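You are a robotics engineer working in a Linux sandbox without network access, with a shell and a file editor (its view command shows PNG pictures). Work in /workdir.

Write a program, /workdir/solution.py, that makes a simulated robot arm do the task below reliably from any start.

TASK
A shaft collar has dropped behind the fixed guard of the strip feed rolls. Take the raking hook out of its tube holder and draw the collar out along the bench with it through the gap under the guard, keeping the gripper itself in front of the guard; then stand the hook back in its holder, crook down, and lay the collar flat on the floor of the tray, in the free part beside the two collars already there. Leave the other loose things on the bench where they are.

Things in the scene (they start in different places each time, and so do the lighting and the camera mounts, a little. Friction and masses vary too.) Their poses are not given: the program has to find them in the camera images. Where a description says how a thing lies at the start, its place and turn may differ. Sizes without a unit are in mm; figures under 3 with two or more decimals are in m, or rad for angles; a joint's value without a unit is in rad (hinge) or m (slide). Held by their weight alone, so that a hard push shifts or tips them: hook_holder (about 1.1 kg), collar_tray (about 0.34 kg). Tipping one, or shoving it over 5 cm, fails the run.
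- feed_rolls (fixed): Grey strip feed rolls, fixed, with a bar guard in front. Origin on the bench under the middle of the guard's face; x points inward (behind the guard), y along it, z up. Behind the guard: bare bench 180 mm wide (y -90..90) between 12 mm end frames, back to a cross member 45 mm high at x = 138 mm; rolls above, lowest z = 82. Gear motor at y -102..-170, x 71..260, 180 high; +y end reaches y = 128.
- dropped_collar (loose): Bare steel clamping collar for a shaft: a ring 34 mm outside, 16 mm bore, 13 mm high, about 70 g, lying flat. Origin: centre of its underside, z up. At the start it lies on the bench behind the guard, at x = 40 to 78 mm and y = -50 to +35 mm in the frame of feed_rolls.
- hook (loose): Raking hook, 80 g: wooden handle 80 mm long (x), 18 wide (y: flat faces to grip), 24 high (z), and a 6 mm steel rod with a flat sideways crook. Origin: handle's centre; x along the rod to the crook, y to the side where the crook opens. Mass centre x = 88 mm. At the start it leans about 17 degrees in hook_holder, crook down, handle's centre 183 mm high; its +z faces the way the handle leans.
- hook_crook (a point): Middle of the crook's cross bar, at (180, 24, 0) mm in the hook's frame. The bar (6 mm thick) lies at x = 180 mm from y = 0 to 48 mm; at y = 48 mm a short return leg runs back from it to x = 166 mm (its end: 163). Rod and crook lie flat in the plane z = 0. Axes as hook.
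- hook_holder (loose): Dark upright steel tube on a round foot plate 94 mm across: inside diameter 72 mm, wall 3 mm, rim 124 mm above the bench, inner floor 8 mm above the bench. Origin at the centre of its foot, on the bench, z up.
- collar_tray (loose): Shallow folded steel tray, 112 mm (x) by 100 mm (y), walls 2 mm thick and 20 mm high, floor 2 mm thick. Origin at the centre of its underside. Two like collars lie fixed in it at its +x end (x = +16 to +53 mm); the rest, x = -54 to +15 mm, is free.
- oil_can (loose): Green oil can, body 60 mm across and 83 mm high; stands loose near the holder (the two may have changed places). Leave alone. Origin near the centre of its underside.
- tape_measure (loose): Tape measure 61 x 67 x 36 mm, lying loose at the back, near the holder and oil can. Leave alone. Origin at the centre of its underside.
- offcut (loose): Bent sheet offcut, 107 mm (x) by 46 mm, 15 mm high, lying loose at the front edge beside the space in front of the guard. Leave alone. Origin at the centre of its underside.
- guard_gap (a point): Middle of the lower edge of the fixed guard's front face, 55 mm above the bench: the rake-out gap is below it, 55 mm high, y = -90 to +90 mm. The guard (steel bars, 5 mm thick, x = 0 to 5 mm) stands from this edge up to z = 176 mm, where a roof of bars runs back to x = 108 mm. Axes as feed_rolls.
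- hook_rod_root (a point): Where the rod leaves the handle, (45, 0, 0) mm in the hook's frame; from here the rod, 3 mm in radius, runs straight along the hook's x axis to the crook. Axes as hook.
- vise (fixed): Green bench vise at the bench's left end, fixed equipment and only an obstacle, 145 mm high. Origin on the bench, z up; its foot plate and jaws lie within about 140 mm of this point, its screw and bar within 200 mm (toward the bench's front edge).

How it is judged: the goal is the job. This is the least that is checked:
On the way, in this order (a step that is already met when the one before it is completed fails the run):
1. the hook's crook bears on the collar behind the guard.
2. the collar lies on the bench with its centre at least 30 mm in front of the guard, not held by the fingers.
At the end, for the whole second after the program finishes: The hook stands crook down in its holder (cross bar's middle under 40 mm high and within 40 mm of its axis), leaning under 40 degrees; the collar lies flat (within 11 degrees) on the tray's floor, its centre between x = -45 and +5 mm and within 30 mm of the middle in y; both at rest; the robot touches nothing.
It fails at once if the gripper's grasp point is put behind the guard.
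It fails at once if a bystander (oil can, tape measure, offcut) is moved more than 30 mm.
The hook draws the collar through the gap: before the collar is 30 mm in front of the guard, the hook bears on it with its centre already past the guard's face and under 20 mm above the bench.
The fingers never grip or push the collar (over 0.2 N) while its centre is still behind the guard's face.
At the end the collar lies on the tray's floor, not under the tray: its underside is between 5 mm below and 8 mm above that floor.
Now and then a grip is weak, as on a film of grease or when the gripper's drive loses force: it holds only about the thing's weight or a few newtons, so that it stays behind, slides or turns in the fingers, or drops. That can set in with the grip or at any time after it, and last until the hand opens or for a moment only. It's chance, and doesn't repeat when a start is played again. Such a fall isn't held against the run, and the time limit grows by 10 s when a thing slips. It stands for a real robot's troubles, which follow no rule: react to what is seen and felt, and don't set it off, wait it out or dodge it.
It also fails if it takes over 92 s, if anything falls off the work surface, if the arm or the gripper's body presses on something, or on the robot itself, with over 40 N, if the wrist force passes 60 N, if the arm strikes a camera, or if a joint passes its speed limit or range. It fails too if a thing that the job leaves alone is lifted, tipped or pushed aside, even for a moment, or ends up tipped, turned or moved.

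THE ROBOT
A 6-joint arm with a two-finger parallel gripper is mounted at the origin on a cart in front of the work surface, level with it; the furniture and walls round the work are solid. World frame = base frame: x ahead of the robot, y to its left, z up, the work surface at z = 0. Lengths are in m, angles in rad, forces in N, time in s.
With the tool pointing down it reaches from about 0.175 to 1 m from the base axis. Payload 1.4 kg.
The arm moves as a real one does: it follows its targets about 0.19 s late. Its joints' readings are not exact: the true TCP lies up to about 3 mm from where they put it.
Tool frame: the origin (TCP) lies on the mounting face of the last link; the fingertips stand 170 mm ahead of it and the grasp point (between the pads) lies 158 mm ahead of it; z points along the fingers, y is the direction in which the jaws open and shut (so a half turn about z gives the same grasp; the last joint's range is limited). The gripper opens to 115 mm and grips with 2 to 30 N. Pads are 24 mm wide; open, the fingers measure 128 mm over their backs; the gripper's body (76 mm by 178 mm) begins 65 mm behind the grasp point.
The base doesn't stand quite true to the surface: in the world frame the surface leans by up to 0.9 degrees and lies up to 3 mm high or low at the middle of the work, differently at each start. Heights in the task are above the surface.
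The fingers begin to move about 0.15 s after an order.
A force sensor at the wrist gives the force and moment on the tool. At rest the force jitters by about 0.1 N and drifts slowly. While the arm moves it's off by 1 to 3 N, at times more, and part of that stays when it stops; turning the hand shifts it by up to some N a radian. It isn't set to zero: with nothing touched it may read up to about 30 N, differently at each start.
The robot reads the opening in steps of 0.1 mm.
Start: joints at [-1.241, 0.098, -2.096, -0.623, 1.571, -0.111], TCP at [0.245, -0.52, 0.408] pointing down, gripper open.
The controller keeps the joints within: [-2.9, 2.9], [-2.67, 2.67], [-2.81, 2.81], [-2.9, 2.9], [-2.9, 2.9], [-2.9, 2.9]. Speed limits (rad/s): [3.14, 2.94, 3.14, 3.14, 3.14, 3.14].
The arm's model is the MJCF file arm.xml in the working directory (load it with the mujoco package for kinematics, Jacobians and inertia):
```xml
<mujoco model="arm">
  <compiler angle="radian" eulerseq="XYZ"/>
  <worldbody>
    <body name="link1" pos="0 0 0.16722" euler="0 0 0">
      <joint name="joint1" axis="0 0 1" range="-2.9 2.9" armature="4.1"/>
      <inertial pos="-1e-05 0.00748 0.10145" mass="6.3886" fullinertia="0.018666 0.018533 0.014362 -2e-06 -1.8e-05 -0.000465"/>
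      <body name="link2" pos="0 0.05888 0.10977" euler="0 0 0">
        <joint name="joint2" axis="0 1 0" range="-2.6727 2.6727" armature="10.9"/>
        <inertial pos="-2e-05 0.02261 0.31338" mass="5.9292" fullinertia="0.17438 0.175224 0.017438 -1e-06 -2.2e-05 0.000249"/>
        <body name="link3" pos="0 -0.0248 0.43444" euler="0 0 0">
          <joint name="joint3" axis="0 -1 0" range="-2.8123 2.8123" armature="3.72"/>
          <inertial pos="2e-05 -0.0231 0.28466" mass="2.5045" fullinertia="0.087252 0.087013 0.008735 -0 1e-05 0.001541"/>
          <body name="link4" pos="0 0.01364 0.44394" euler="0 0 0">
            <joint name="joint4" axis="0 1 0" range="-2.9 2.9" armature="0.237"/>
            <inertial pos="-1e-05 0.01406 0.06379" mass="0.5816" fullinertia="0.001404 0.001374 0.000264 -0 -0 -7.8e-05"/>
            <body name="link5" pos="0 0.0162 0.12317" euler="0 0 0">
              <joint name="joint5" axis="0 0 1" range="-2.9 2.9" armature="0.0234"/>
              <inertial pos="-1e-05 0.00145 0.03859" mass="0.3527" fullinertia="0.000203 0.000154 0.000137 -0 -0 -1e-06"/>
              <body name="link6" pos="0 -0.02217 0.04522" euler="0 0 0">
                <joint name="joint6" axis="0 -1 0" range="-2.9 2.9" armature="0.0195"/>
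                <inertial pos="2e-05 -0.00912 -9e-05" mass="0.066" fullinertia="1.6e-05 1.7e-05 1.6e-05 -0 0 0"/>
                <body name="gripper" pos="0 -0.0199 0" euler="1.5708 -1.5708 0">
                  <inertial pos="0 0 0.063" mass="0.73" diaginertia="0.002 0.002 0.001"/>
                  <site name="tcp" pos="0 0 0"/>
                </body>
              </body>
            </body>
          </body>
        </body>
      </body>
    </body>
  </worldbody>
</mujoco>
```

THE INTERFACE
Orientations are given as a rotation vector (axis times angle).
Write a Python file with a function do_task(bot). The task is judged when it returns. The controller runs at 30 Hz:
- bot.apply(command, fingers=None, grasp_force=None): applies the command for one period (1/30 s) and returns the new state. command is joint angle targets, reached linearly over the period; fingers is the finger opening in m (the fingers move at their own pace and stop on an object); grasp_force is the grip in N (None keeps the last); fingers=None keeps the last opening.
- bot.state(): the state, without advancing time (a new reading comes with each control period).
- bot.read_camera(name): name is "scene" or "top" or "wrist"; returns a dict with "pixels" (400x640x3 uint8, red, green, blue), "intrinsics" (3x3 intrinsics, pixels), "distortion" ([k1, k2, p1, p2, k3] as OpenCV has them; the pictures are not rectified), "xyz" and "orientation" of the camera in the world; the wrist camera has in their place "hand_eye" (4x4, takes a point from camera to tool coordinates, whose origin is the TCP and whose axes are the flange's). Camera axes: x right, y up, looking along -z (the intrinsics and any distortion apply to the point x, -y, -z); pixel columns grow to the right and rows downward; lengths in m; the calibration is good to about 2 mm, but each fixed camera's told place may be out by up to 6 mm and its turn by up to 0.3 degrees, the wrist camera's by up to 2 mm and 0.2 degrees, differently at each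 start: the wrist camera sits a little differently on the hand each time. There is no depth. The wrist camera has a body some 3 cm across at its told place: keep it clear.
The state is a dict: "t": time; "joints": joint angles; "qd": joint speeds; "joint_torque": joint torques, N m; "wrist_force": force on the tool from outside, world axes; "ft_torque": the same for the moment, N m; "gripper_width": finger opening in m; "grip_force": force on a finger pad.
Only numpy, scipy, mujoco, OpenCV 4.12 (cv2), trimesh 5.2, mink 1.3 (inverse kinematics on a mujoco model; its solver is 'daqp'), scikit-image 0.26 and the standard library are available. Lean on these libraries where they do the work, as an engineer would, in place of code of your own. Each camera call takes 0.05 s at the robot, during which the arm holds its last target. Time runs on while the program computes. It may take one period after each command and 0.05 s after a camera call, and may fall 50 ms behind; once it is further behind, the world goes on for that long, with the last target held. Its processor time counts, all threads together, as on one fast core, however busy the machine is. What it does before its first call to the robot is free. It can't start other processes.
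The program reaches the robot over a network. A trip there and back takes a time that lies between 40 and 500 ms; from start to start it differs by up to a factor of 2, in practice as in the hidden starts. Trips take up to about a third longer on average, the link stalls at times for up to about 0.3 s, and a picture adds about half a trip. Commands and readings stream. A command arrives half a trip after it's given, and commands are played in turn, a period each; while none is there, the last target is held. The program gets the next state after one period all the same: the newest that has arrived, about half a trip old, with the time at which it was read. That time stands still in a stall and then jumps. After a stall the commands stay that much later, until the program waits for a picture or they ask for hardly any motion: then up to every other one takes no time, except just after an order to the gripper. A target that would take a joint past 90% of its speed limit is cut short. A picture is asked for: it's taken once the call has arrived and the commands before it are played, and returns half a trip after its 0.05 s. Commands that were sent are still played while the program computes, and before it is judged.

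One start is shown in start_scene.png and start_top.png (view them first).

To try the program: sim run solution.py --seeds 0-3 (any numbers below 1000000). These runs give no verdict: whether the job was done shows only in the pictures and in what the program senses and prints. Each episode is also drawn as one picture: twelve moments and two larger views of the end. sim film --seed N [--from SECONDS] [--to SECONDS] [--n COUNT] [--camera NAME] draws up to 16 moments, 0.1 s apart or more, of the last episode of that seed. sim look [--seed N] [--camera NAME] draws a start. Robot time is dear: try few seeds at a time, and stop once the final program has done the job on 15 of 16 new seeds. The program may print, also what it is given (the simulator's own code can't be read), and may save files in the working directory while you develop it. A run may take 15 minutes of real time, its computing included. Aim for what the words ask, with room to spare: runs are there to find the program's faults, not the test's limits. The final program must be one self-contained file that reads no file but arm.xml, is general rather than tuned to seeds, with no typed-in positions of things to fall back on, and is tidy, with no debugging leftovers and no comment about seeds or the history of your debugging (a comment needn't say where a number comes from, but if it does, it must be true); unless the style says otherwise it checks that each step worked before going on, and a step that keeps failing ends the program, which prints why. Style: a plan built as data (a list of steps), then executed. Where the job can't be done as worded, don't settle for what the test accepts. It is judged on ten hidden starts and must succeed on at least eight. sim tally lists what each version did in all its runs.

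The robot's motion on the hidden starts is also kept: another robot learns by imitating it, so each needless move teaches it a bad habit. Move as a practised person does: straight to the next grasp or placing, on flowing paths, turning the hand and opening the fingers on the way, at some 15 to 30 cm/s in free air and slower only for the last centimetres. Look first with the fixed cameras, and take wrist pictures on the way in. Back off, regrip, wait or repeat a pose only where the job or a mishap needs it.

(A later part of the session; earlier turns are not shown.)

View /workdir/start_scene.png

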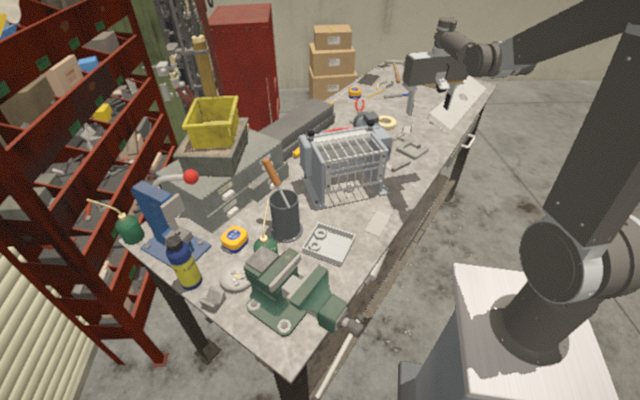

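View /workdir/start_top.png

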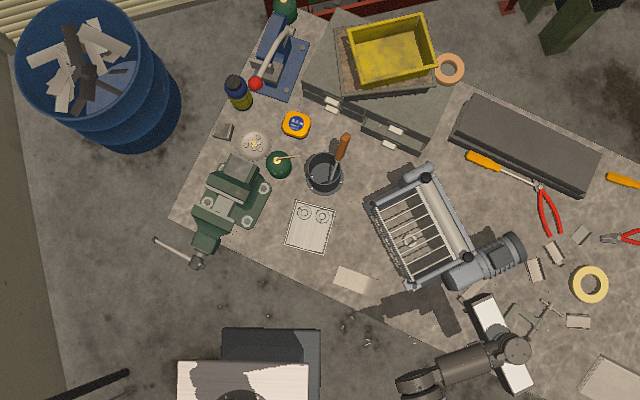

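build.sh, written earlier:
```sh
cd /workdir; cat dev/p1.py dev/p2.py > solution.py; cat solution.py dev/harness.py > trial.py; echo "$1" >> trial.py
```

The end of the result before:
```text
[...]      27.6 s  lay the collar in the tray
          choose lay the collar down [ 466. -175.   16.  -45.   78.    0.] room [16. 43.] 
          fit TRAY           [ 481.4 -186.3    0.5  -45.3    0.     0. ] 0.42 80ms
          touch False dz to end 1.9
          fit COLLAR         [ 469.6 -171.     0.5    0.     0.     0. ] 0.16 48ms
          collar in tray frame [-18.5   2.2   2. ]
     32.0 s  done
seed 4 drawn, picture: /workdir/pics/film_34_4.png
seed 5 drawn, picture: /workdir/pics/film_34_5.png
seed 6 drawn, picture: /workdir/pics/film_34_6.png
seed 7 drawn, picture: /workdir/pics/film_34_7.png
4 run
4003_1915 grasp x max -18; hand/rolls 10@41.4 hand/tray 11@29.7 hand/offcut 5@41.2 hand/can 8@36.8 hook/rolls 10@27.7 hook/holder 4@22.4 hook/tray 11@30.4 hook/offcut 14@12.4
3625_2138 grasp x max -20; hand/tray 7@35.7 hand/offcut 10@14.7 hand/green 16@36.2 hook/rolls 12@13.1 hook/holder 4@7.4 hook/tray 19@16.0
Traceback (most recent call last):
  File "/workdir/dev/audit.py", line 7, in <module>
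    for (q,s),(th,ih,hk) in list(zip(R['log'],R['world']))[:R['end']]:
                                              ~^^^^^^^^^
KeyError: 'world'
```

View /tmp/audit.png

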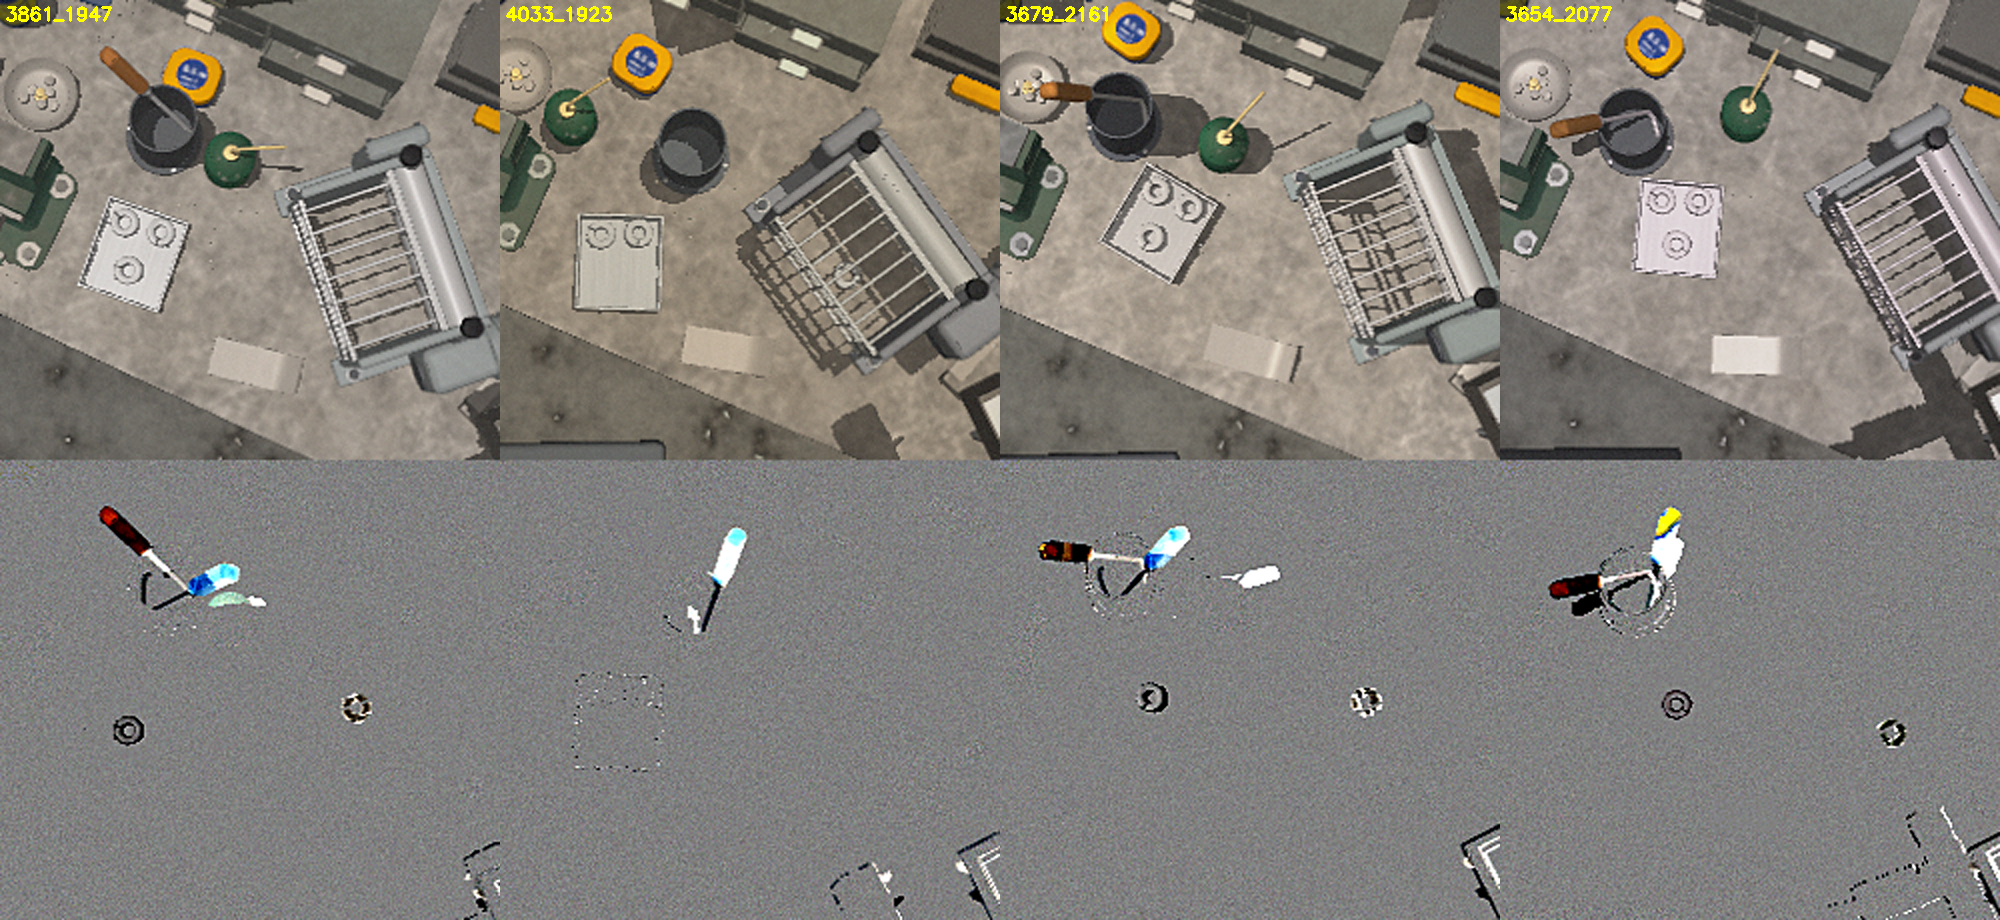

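```bash
cd /workdir && cat dev/p1.py
```

```bash
cd /workdir && sed -n 1,380p dev/p2.py
```

```bash
cd /workdir && sed -n 381,800p dev/p2.py; cat dev/harness.py; cat dev/build.sh
```

```text
"""Rake a collar out from under a guard with a hook, put the hook back and lay the collar in its tray.

A pose is (x, y, z, heading, pitch, tilt): turned about z, tilted about x, then pitched nose down about y.
The hand's frame has its origin at the grasp point, x along the fingers and z toward the wrist camera.
Things are found by fitting their outlines to the edges in the pictures.
"""
from collections import Counter, deque, namedtuple
from copy import copy
from itertools import permutations, product

import cv2
import mink
import mujoco
import numpy as np
from scipy.interpolate import make_interp_spline
from scipy.ndimage import convolve1d
from scipy.optimize import differential_evolution
from scipy.spatial.transform import Rotation
from skimage.feature import peak_local_max

cv2.setNumThreads(1)
MM, DEG = 1e-3, np.pi / 180
UNITS = np.array([MM, MM, MM, DEG, DEG, DEG])
UP = np.array([0.0, 0.0, 1.0])


class Mishap(Exception):
    """A step did not work out."""


# ---------------------------------------------------------------- geometry

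def pose(xyz, heading=0.0, pitch=0.0, tilt=0.0):
    return np.array([*xyz, heading, pitch, tilt], float)


def axes(p):
    return Rotation.from_euler("ZXY", p[..., [3, 5, 4]]).as_matrix()


def pose_of(xyz, turn):
    return pose(xyz, *Rotation.from_matrix(turn).as_euler("ZXY")[[0, 2, 1]])


def to_world(p, points):
    return np.asarray(points) @ axes(p).T + p[:3]


def to_local(p, points):
    return (np.asarray(points) - p[:3]) @ axes(p)


def compose(frame, local):
    """The world pose of a pose that is given in a frame."""
    return pose_of(to_world(frame, local[:3]), axes(frame) @ axes(local))


def backed(p, distance):
    """The pose drawn back along its own x axis."""
    return p - pose(distance * axes(p)[:, 0])


def along(heading):
    return np.array([np.cos(heading), np.sin(heading), 0.0])


def bearing(vector):
    return np.arctan2(vector[1], vector[0])


def wrap(angle):
    return (angle + np.pi) % (2 * np.pi) - np.pi


# ---------------------------------------------------------------- outlines (sizes in mm)
# An outline is an array of samples (point, tangent, half box, radius, side): the silhouette lies on the
# rounded box about the point, to the right of the tangent as the camera sees it. A sample with a side
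# counts only on the thing's far (1) or near (-1) side.

def line(a, b, count, box=(0, 0, 0), radius=0.0):
    a, b = np.array(a, float), np.array(b, float)
    rest = np.r_[(b - a) / np.linalg.norm(b - a), np.multiply(box, MM), radius * MM, 0]
    return np.array([np.r_[(a + s * (b - a)) * MM, rest] for s in (np.arange(count) + 0.5) / count])


def bar(a, b, count, box=(0, 0, 0), radius=0.0):
    return np.vstack([line(a, b, count, box, radius), line(b, a, count, box, radius)])


def polygon(corners, z, count, half_height=0.0):
    return np.vstack([line((*a, z), (*b, z), count, (0, 0, half_height))
                      for a, b in zip(corners, corners[1:] + corners[:1])])


def rectangle(x, y, z, count, half_height=0.0):
    return polygon([(x, -y), (x, y), (-x, y), (-x, -y)], z, count, half_height)


def circle(r, z, count, half_height=0.0, hole=False, side=0, centre=(0, 0)):
    turns = np.linspace(0, 2 * np.pi, count, endpoint=False)
    return np.array([np.r_[(r * along(t) + [*centre, z]) * MM, along(t + (-90 if hole else 90) * DEG),
                           half_height * MM * UP, 0, side] for t in turns])


def shape(*parts):
    """Each part is (outlines, cues); a cue is (channel, sign of the step inward or 0 for either, weight)."""
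    return [(np.vstack(outlines).astype(np.float32), cues) for outlines, cues in parts]


BAR_PITCH = 180 / 7
ROLLS = shape(
    ([bar((8, k * BAR_PITCH, 174), (100, k * BAR_PITCH, 174), 5, radius=1.8) for k in range(-3, 4)],
     [("steel", 1, 0.6), ("grey", 1, 0.4)]),
    ([bar((2.5, -85, 173), (2.5, 85, 173), 8, (2.5, 0, 3)), line((104, 85, 175), (104, -85, 175), 8),
      line((108, -85, 175), (108, 85, 175), 8)], [("grey", 0, 1)]),
    ([bar((2.5, -75, 59), (2.5, 75, 59), 8, (2.5, 0, 4)), line((0, 102, 90), (150, 102, 90), 3, (0, 0, 86))],
     [("steel", 1, 1)]),
    ([circle(11, 192, 10, 5, centre=(129, y)) for y in (-96, 96)], [("grey", -1, 1)]))
COLLAR_OUTLINE = [circle(17, 6.5, 32, 6.5), circle(8, 6.5, 10, 6.5, hole=True)]
COLLAR_FACE = [circle(17, 13, 32), circle(8, 13, 16, hole=True)]
COLLAR = shape((COLLAR_OUTLINE, [("steel", 1, 1)]), (COLLAR_FACE, [("grey", 0, 0.4)]))
COLLAR_ON_STEEL = shape(([circle(16.5, 13, 32), circle(8.5, 13, 16, hole=True)], [("faint", 0, 1)]))
HOLDER = shape(
    ([circle(39, 124, 32, side=1), circle(47, 4, 32, 4, side=-1), bar((0, 0, 40), (0, 0, 120), 3, radius=39)],
     [("grey", -1, 0.5), ("steel", 1, 0.5), ("green", -1, 0.3)]),
    ([circle(39, 124, 32, side=-1), circle(36, 124, 32, hole=True, side=1)], [("grey", 1, 0.5)]))
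TRAY = shape(([rectangle(57.2, 51.2, 10, 12, 10)], [("steel", 1, 1)]),
             ([rectangle(57.2, 51.2, 20, 8)], [("grey", 1, 0.5)]))
OFFCUT_FLAT = shape(([rectangle(38, 23, 1, 10)], [("grey", 1, 1)]))
SPOUT = shape(([bar((12, 0, 128), (58, 0, 172), 10, radius=2)], [("steel", -1, 1)]))
HANDLE_ENDS = [line((32, -3, 0), (32, 3, 0), 3, (0, 0, 6), 2), line((-37, 3, 0), (-37, -3, 0), 4, (0, 0, 7), 5)]
HANDLE = HANDLE_ENDS + [bar((-32, 0, 0), (26, 0, 0), 8, (0, 3.5, 6.5), 5)]
GRIPPED_HANDLE = HANDLE_ENDS + [line((-32, 0, 0), (16, 0, 0), 5, (0, 3.5, 6.5), 5),  # a finger hides its left side
                                bar((17, 0, 0), (27, 0, 0), 2, (0, 3.5, 6.5), 5)]
ON_BENCH, ON_DARK = [("steel", 1, 0.8), ("grey", 0, 0.3)], [("grey", 1, 1)]


def hook_shapes(handle, crook_cues):
    """The hook is flat, so turned over it is its own mirror image: side 1 opens to its left, -1 to its right."""
    bends, counts = [(172, 0), (180, 8), (180, 40), (172, 48), (165, 48)], (2, 5, 2, 4)
    return {side: shape((handle, [("wood", 1, 1)]), ([bar((50, 0, 0), (170, 0, 0), 8, radius=3)], ON_BENCH),
                        ([bar((a[0], a[1] * side, 0), (b[0], b[1] * side, 0), count, radius=3)
                          for a, b, count in zip(bends, bends[1:], counts)], crook_cues)) for side in (1, -1)}


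STANDING_HOOK = shape((HANDLE, [("wood", 1, 1)]), ([bar((50, 0, 0), (130, 0, 0), 8, radius=3)], ON_DARK))
LYING_HOOK = hook_shapes(HANDLE, ON_BENCH)
HELD_HOOK = hook_shapes(GRIPPED_HANDLE, ON_BENCH)
HOOK_OVER_HOLDER = hook_shapes(GRIPPED_HANDLE, ON_DARK)
Hook = namedtuple("Hook", "pose side standing")
HANDLE_HEIGHT = 176 * MM
RIM_HEIGHT = 124 * MM


def crook(side):
    """The middle of the cross bar in the hook's frame."""
    return np.array([180, 24 * side, 0]) * MM


# ---------------------------------------------------------------- vision

class View:
    """A picture and the camera's place. Colour ratios tell steel and wood from the bench, even in shadow."""
    TYPICAL_STEP = {"steel": 0.07, "wood": 0.6, "grey": 0.25, "faint": 0.04, "green": 0.6}

    def __init__(self, shot, tool=None):
        self.shot = shot
        self.matrix, self.distortion = np.array(shot["intrinsics"]), np.array(shot["distortion"])
        if tool is None:
            turn, self.eye = Rotation.from_rotvec(shot["orientation"]).as_matrix(), np.array(shot["xyz"])
        else:
            place = tool @ shot["hand_eye"]
            turn, self.eye = place[:3, :3], place[:3, 3]
        self.turn = turn * [1, -1, -1]
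        pixels = cv2.GaussianBlur(shot["pixels"].astype(np.float32), (0, 0), 0.5) + 8
        red, green, blue = cv2.split(cv2.log(pixels))
        warm, yellow = red - green, green - blue
        wood = np.clip((warm - 0.1) / 0.27, 0, 1) * np.clip((2.1 * warm + 0.15 - yellow) / 0.3, 0, 1)
        grey = (red + green + blue) / 3
        self.channels = {"grey": grey, "faint": grey, "steel": blue - red, "green": -warm,
                         "wood": wood * np.clip((yellow - 0.25 * warm) / 0.06, 0, 1)}
        self.gradients, self.open = {}, np.ones(grey.shape, np.float32)

    def relative_to(self, frame):
        """The same view with the camera's place given in another frame."""
        view = copy(self)
        view.eye, view.turn = to_local(frame, self.eye), axes(frame).T @ self.turn
        return view

    def ignore(self, corners):
        """Leave out the edges that lie in the picture of a convex body."""
        outline = cv2.convexHull(np.int32(np.transpose(self.pixel(*((corners - self.eye) @ self.turn).T))))
        cv2.fillConvexPoly(self.open, outline, 0)

    def blurred(self, channel, blur):
        return cv2.GaussianBlur(self.channels[channel], (0, 0), blur)

    def gradient(self, channel, blur):
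        """Image gradient, scaled so that a typical edge has a peak of about 1."""
        if (channel, blur) not in self.gradients:
            image, scale = self.blurred(channel, blur), np.hypot(blur, 1) * 2.5 / 8 / self.TYPICAL_STEP[channel]
            self.gradients[channel, blur] = cv2.merge([cv2.Sobel(image, -1, *order, scale=scale) * self.open
                                                       for order in ((1, 0), (0, 1))])
        return self.gradients[channel, blur]

    def pixel(self, x, y, z):
        """Column and row of points given in camera axes."""
        z = np.maximum(z, 0.01)
        x, y = x / z, y / z
        gain = float(self.matrix[0, 0]) * (1 + float(self.distortion[0]) * np.minimum(x * x + y * y, 3))
        return x * gain + float(self.matrix[0, 2]), y * gain + float(self.matrix[1, 2])

    def sample(self, image, points):
        """The values of an image of this view at a grid of world points."""
        local = ((points - self.eye) @ self.turn).astype(np.float32)
        return cv2.remap(image, *self.pixel(*np.moveaxis(local, -1, 0)), cv2.INTER_LINEAR)

    def points_at(self, pixels, height):
        """The world points at a given height that are seen at (column, row) pixels."""
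        flat = cv2.undistortPoints(np.array(pixels, float).reshape(-1, 1, 2), self.matrix, self.distortion)[:, 0]
        rays = np.c_[flat, np.ones(len(flat))] @ self.turn.T
        return self.eye + rays * (height - self.eye[2]) / rays[:, 2:]

    def spots(self, image, count, spacing, height):
        """World points at the highest peaks of an image of this view."""
        return self.points_at(peak_local_max(image, spacing, num_peaks=count)[:, ::-1], height)

    def silhouette(self, samples, turns, places):
        """Pixels and outward normals of outline samples, for each of many poses."""
        to_camera = (self.turn.T @ turns).astype(np.float32)
        origin = ((places - self.eye) @ self.turn).astype(np.float32)[:, :, None]
        point, tangent, box, radius, side = np.split(samples.T, [3, 6, 9, 10])
        ray = point + to_camera.transpose(0, 2, 1) @ origin
        out = ray[:, [1, 2, 0]] * tangent[[2, 0, 1]] - ray[:, [2, 0, 1]] * tangent[[1, 2, 0]]
        out /= np.sqrt((out * out).sum(1, keepdims=True)) + 1e-9
        seen = to_camera @ (point + np.sign(out) * box + out * radius) + origin
        normal = to_camera[:, :2] @ out * (side * out[:, 2:] >= 0)
        return self.pixel(*seen.transpose(1, 0, 2)), normal.transpose(1, 0, 2)


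def match(model, views, poses, blur=1.0):
    """How well the model's outline lies on the pictures' edges, for each pose (at most 1)."""
    poses = np.atleast_2d(poses)
    turns, total = axes(poses), 0.0
    for view, (samples, cues) in product(views, model):
        pixels, normal = view.silhouette(samples, turns, poses[:, :3])
        for channel, sign, weight in cues:
            across, down = cv2.split(cv2.remap(view.gradient(channel, blur), *pixels, cv2.INTER_LINEAR))
            step, size = -(across * normal[0] + down * normal[1]), np.sqrt(across * across + down * down) + 1e-6
            agreement = step * (sign * np.abs(step) if sign else step) / size
            total = total + weight * (agreement / (size + 0.7)).sum(1)
    return total / len(views) / sum(len(samples) * sum(c[2] for c in cues) for samples, cues in model)


def fit(model, views, guesses, spread, blur=2.5, draws=400, penalty=None):
    """The best pose within a spread (mm, degrees) of any of the guesses, and its match."""
    guesses = np.atleast_2d(guesses)
    spread = np.r_[spread, np.zeros(6 - len(spread))] * UNITS
    free, rng = spread > 0, np.random.default_rng(0)

    def cost(poses, blur):
        return (penalty(poses) if penalty else 0) - match(model, views, poses, blur)

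    def varied(values):
        poses = np.tile(guess, (len(values), 1))
        poses[:, free] = values
        return poses

    owner = np.arange(draws) % len(guesses)
    drawn = guesses[owner] + spread * rng.uniform(-1, 1, (draws, 6))
    drawn[:len(guesses)] = guesses[:draws]
    order = np.argsort(cost(drawn, blur))
    guess = guesses[owner[order[0]]]
    low, high = (guess - spread)[free], (guess + spread)[free]
    crowd = np.clip(drawn[order[:10 * free.sum()]][:, free], low, high)
    for scale in ([blur, 1.0] if blur > 1 else [1.0]):
        result = differential_evolution(
            lambda x: cost(varied(x.T), scale), list(zip(low, high)), init=crowd, maxiter=4 * free.sum() + 4,
            mutation=(0.4, 0.9), recombination=0.9, tol=1e-4, polish=False, vectorized=True,
            updating="deferred", rng=rng)
        crowd = np.clip(result.population + rng.normal(0, 0.7 * MM, crowd.shape), low, high)
    return varied([result.x])[0], -result.fun


def require(found, least, what):
    """The pose from a fit, if its match is good enough."""
    if found[1] < least:
        raise Mishap(f"cannot see the {what} (match {found[1]:.2f})")
    return found[0]


def best(fits):
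    return max(fits, key=lambda found: found[1], default=(None, 0.0))


def find_rolls(top):
    """Start from pairs of dark spots as far apart as the two black knobs."""
    knobs = top.spots(top.blurred("grey", 8) - top.blurred("grey", 2.5), 30, 6, 195 * MM)
    guesses = []
    for a, b in permutations(knobs, 2):
        if abs(np.linalg.norm(a - b) - 192 * MM) < 12 * MM:
            heading = bearing(a - b) - 90 * DEG
            guesses.append(pose((a + b) / 2 * [1, 1, 0] - 129 * MM * along(heading), heading))
    if not guesses:
        raise Mishap("cannot see the knobs of the feed rolls")
    return require(fit(ROLLS, [top], guesses, (6, 6, 0, 3), 1.5, 30 * len(guesses)), 0.12, "feed rolls")


def wood_patches(view):
    """Pixels (column, row) of the largest wood-coloured patches."""
    mask = cv2.morphologyEx(np.uint8(view.channels["wood"] > 0.6), cv2.MORPH_OPEN, np.ones((3, 3)))
    count, labels, stats, _ = cv2.connectedComponentsWithStats(mask)
    large = [k for k in 1 + np.argsort(-stats[1:, 4])[:4] if stats[k, 4] > 40]
    return [np.argwhere(labels == k)[:, ::-1] for k in large]


def find_holder(top):
    """The holder is the dark tube under a wooden handle."""
    handles = [top.points_at(patch.mean(0), HANDLE_HEIGHT)[0] for patch in wood_patches(top)]
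    return require(best(fit(HOLDER, [top], pose(at * [1, 1, 0]), (70, 70), draws=900) for at in handles),
                   0.08, "hook's holder")


def near(expected, scatter):
    """A fit's penalty for straying from a pose by more than the usual scatter (mm, degrees)."""
    return lambda poses: 0.02 * np.log1p(((poses - expected) / (scatter * UNITS)) ** 2).sum(1)


def in_tube(holder, side):
    """A fit's penalty for hook poses that do not rest on the holder's floor and inside its wall."""
    def penalty(hooks):
        turns, handle = axes(hooks), hooks[:, :3] - holder[:3]
        rod, across = turns[:, :, 0], turns[:, :, 1]
        middle = handle + turns @ crook(side)
        at_rim = handle + rod * (RIM_HEIGHT - handle[:, 2:]) / rod[:, 2:]
        excess = [np.hypot(*middle.T[:2]) - 30 * MM, np.hypot(*at_rim.T[:2]) - 35 * MM,
                  np.abs(middle[:, 2] - 13 * MM) - 3 * MM, np.abs((middle * across)[:, :2].sum(1)) - 1 * MM]
        return 10 * np.maximum(excess, 0).sum(0)
    return penalty


def find_standing_hook(view, holder, sides):
    fits = []
    for patch, side in product(wood_patches(view), sides):
        handle = view.points_at(patch.mean(0), holder[2] + HANDLE_HEIGHT)[0]
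        inward = (holder - pose(handle))[:2]
        if np.linalg.norm(inward) < 85 * MM:
            guess = pose(handle, bearing(inward) - 22 * DEG * side, 70 * DEG)
            found, quality = fit(STANDING_HOOK, [view], guess, (10, 10, 7, 30, 12, 5), penalty=in_tube(holder, side))
            fits.append((Hook(found, side, True), quality))
    return best(fits)


def find_lying_hook(view, rolls):
    fits = []
    for patch in wood_patches(view):
        points = view.points_at(patch, rolls[2] + 18 * MM)
        if np.linalg.norm(points.mean(0) - rolls[:3]) > 0.4:
            continue
        length = np.linalg.eigh(np.cov(points[:, :2].T))[1][:, 1]
        for turn, side in product((0, np.pi), (1, -1)):
            guess = pose(points.mean(0), bearing(length) + turn, 3 * DEG)
            found, quality = fit(LYING_HOOK[side], [view], guess, (18, 18, 10, 15, 8))
            fits.append((Hook(found, side, False), quality))
    return best(fits)


def find_tray(top, rolls):
    """The tray is a bright steel rectangle in front of the guard; its +x end has the two collars' edges."""
    bright = top.spots(top.blurred("grey", 8) - top.blurred("grey", 24), 25, 12, 10 * MM)
    guesses = [pose(at * [1, 1, 0]) for at in bright if to_local(rolls, at)[0] < -60 * MM]
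    tray = require(fit(TRAY, [top], guesses, (12, 12, 0, 45), 4.0, 200 * len(guesses)), 0.1, "tray")
    edges = np.linalg.norm(top.gradient("grey", 1.0), axis=2)
    end = np.stack(np.meshgrid(np.arange(18, 42, 2), np.arange(-36, 37, 2), [13]), -1)[:, :, 0] * MM
    turned = [tray + pose((0, 0, 0), k * 90 * DEG) for k in range(4)]
    tray = max(turned, key=lambda p: np.minimum(top.sample(edges, to_world(p, end)), 1).mean())
    return require(fit(TRAY, [top], tray, (8, 8, 0, 6)), 0.2, "tray")


def off_the_others(tray):
    """A fit's penalty for collars in the places of the two that are fixed in the tray."""
    def penalty(collars):
        x, y, _ = to_local(tray, collars[:, :3]).T
        return 1.0 * (np.hypot(x - 35 * MM, np.abs(y) - 23 * MM) < 14 * MM)
    return penalty


def find_collar_near(views, tray, around, reach):
    """The loose collar within a reach (mm) of a pose. On the tray it shows only by faint, thin edges."""
    found = best(fit(COLLAR, [view], around, (reach, reach), 2.5, 300 + reach * reach // 2, off_the_others(tray))
                 for view in views)
    if found[1] > 0.32:
        return found[0]
    spots = to_world(tray, lattice((-56, 40), (-50, 50), (2, 2), step=1.5))
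    spots = np.pad(spots[np.abs(spots - around[:3])[:, :2].max(1) < reach * MM], ((0, 0), (0, 3)))
    if len(spots):
        quality = match(COLLAR_ON_STEEL, views[:1], spots, 0.6) - off_the_others(tray)(spots)
        if quality.max() > 0.47:
            return spots[quality.argmax()]
    raise Mishap("cannot see the collar")


def find_offcut(top, rolls, tray):
    """The offcut's flat part is a bright rectangle in front of the guard."""
    bright = top.spots(top.blurred("grey", 5) - top.blurred("grey", 14), 150, 6, 0.0)
    local = to_local(rolls, bright)
    near = ((local[:, 0] < -40 * MM) & (local[:, 1] < 50 * MM) & (np.linalg.norm(local, axis=1) < 0.26)
            & (np.linalg.norm(bright - tray[:3], axis=1) > 90 * MM))
    return best(fit(OFFCUT_FLAT, [top], pose(at), (18, 18, 0, 90), draws=700) for at in bright[near][:3])[0]


def find_spout(top, holder):
    """The oil can is a green disc near the holder; its brass spout points to one side."""
    cans = top.spots(top.blurred("green", 7) - top.blurred("green", 20), 6, 15, 60 * MM)
    guesses = [pose(at * [1, 1, 0]) for at in cans if np.linalg.norm((at - holder[:3])[:2]) < 0.25]
    return fit(SPOUT, [top], guesses[:1], (4, 4, 0, 180), draws=600)[0] if guesses else None


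def green_things(top, scene, centre):
    """Points that look green to both fixed cameras: the vise and the oil can."""
    reach = np.arange(-0.25, 0.25, 8 * MM)
    grid = np.stack(np.meshgrid(centre[0] + reach, centre[1] + reach, np.arange(25, 146, 20) * MM), -1)
    grid = grid.reshape(len(reach), -1, 3)
    masks = []
    for view, step in ((top, 0.12), (scene, 0.07)):
        green = view.blurred("green", 1)
        mask = cv2.morphologyEx(np.uint8(green > np.median(green) + step), cv2.MORPH_OPEN, np.ones((3, 3)))
        masks.append(cv2.dilate(cv2.morphologyEx(mask, cv2.MORPH_CLOSE, np.ones((15, 15))), np.ones((5, 5))))
    return grid[(top.sample(masks[0], grid) > 0) & (scene.sample(masks[1], grid) > 0)]
```

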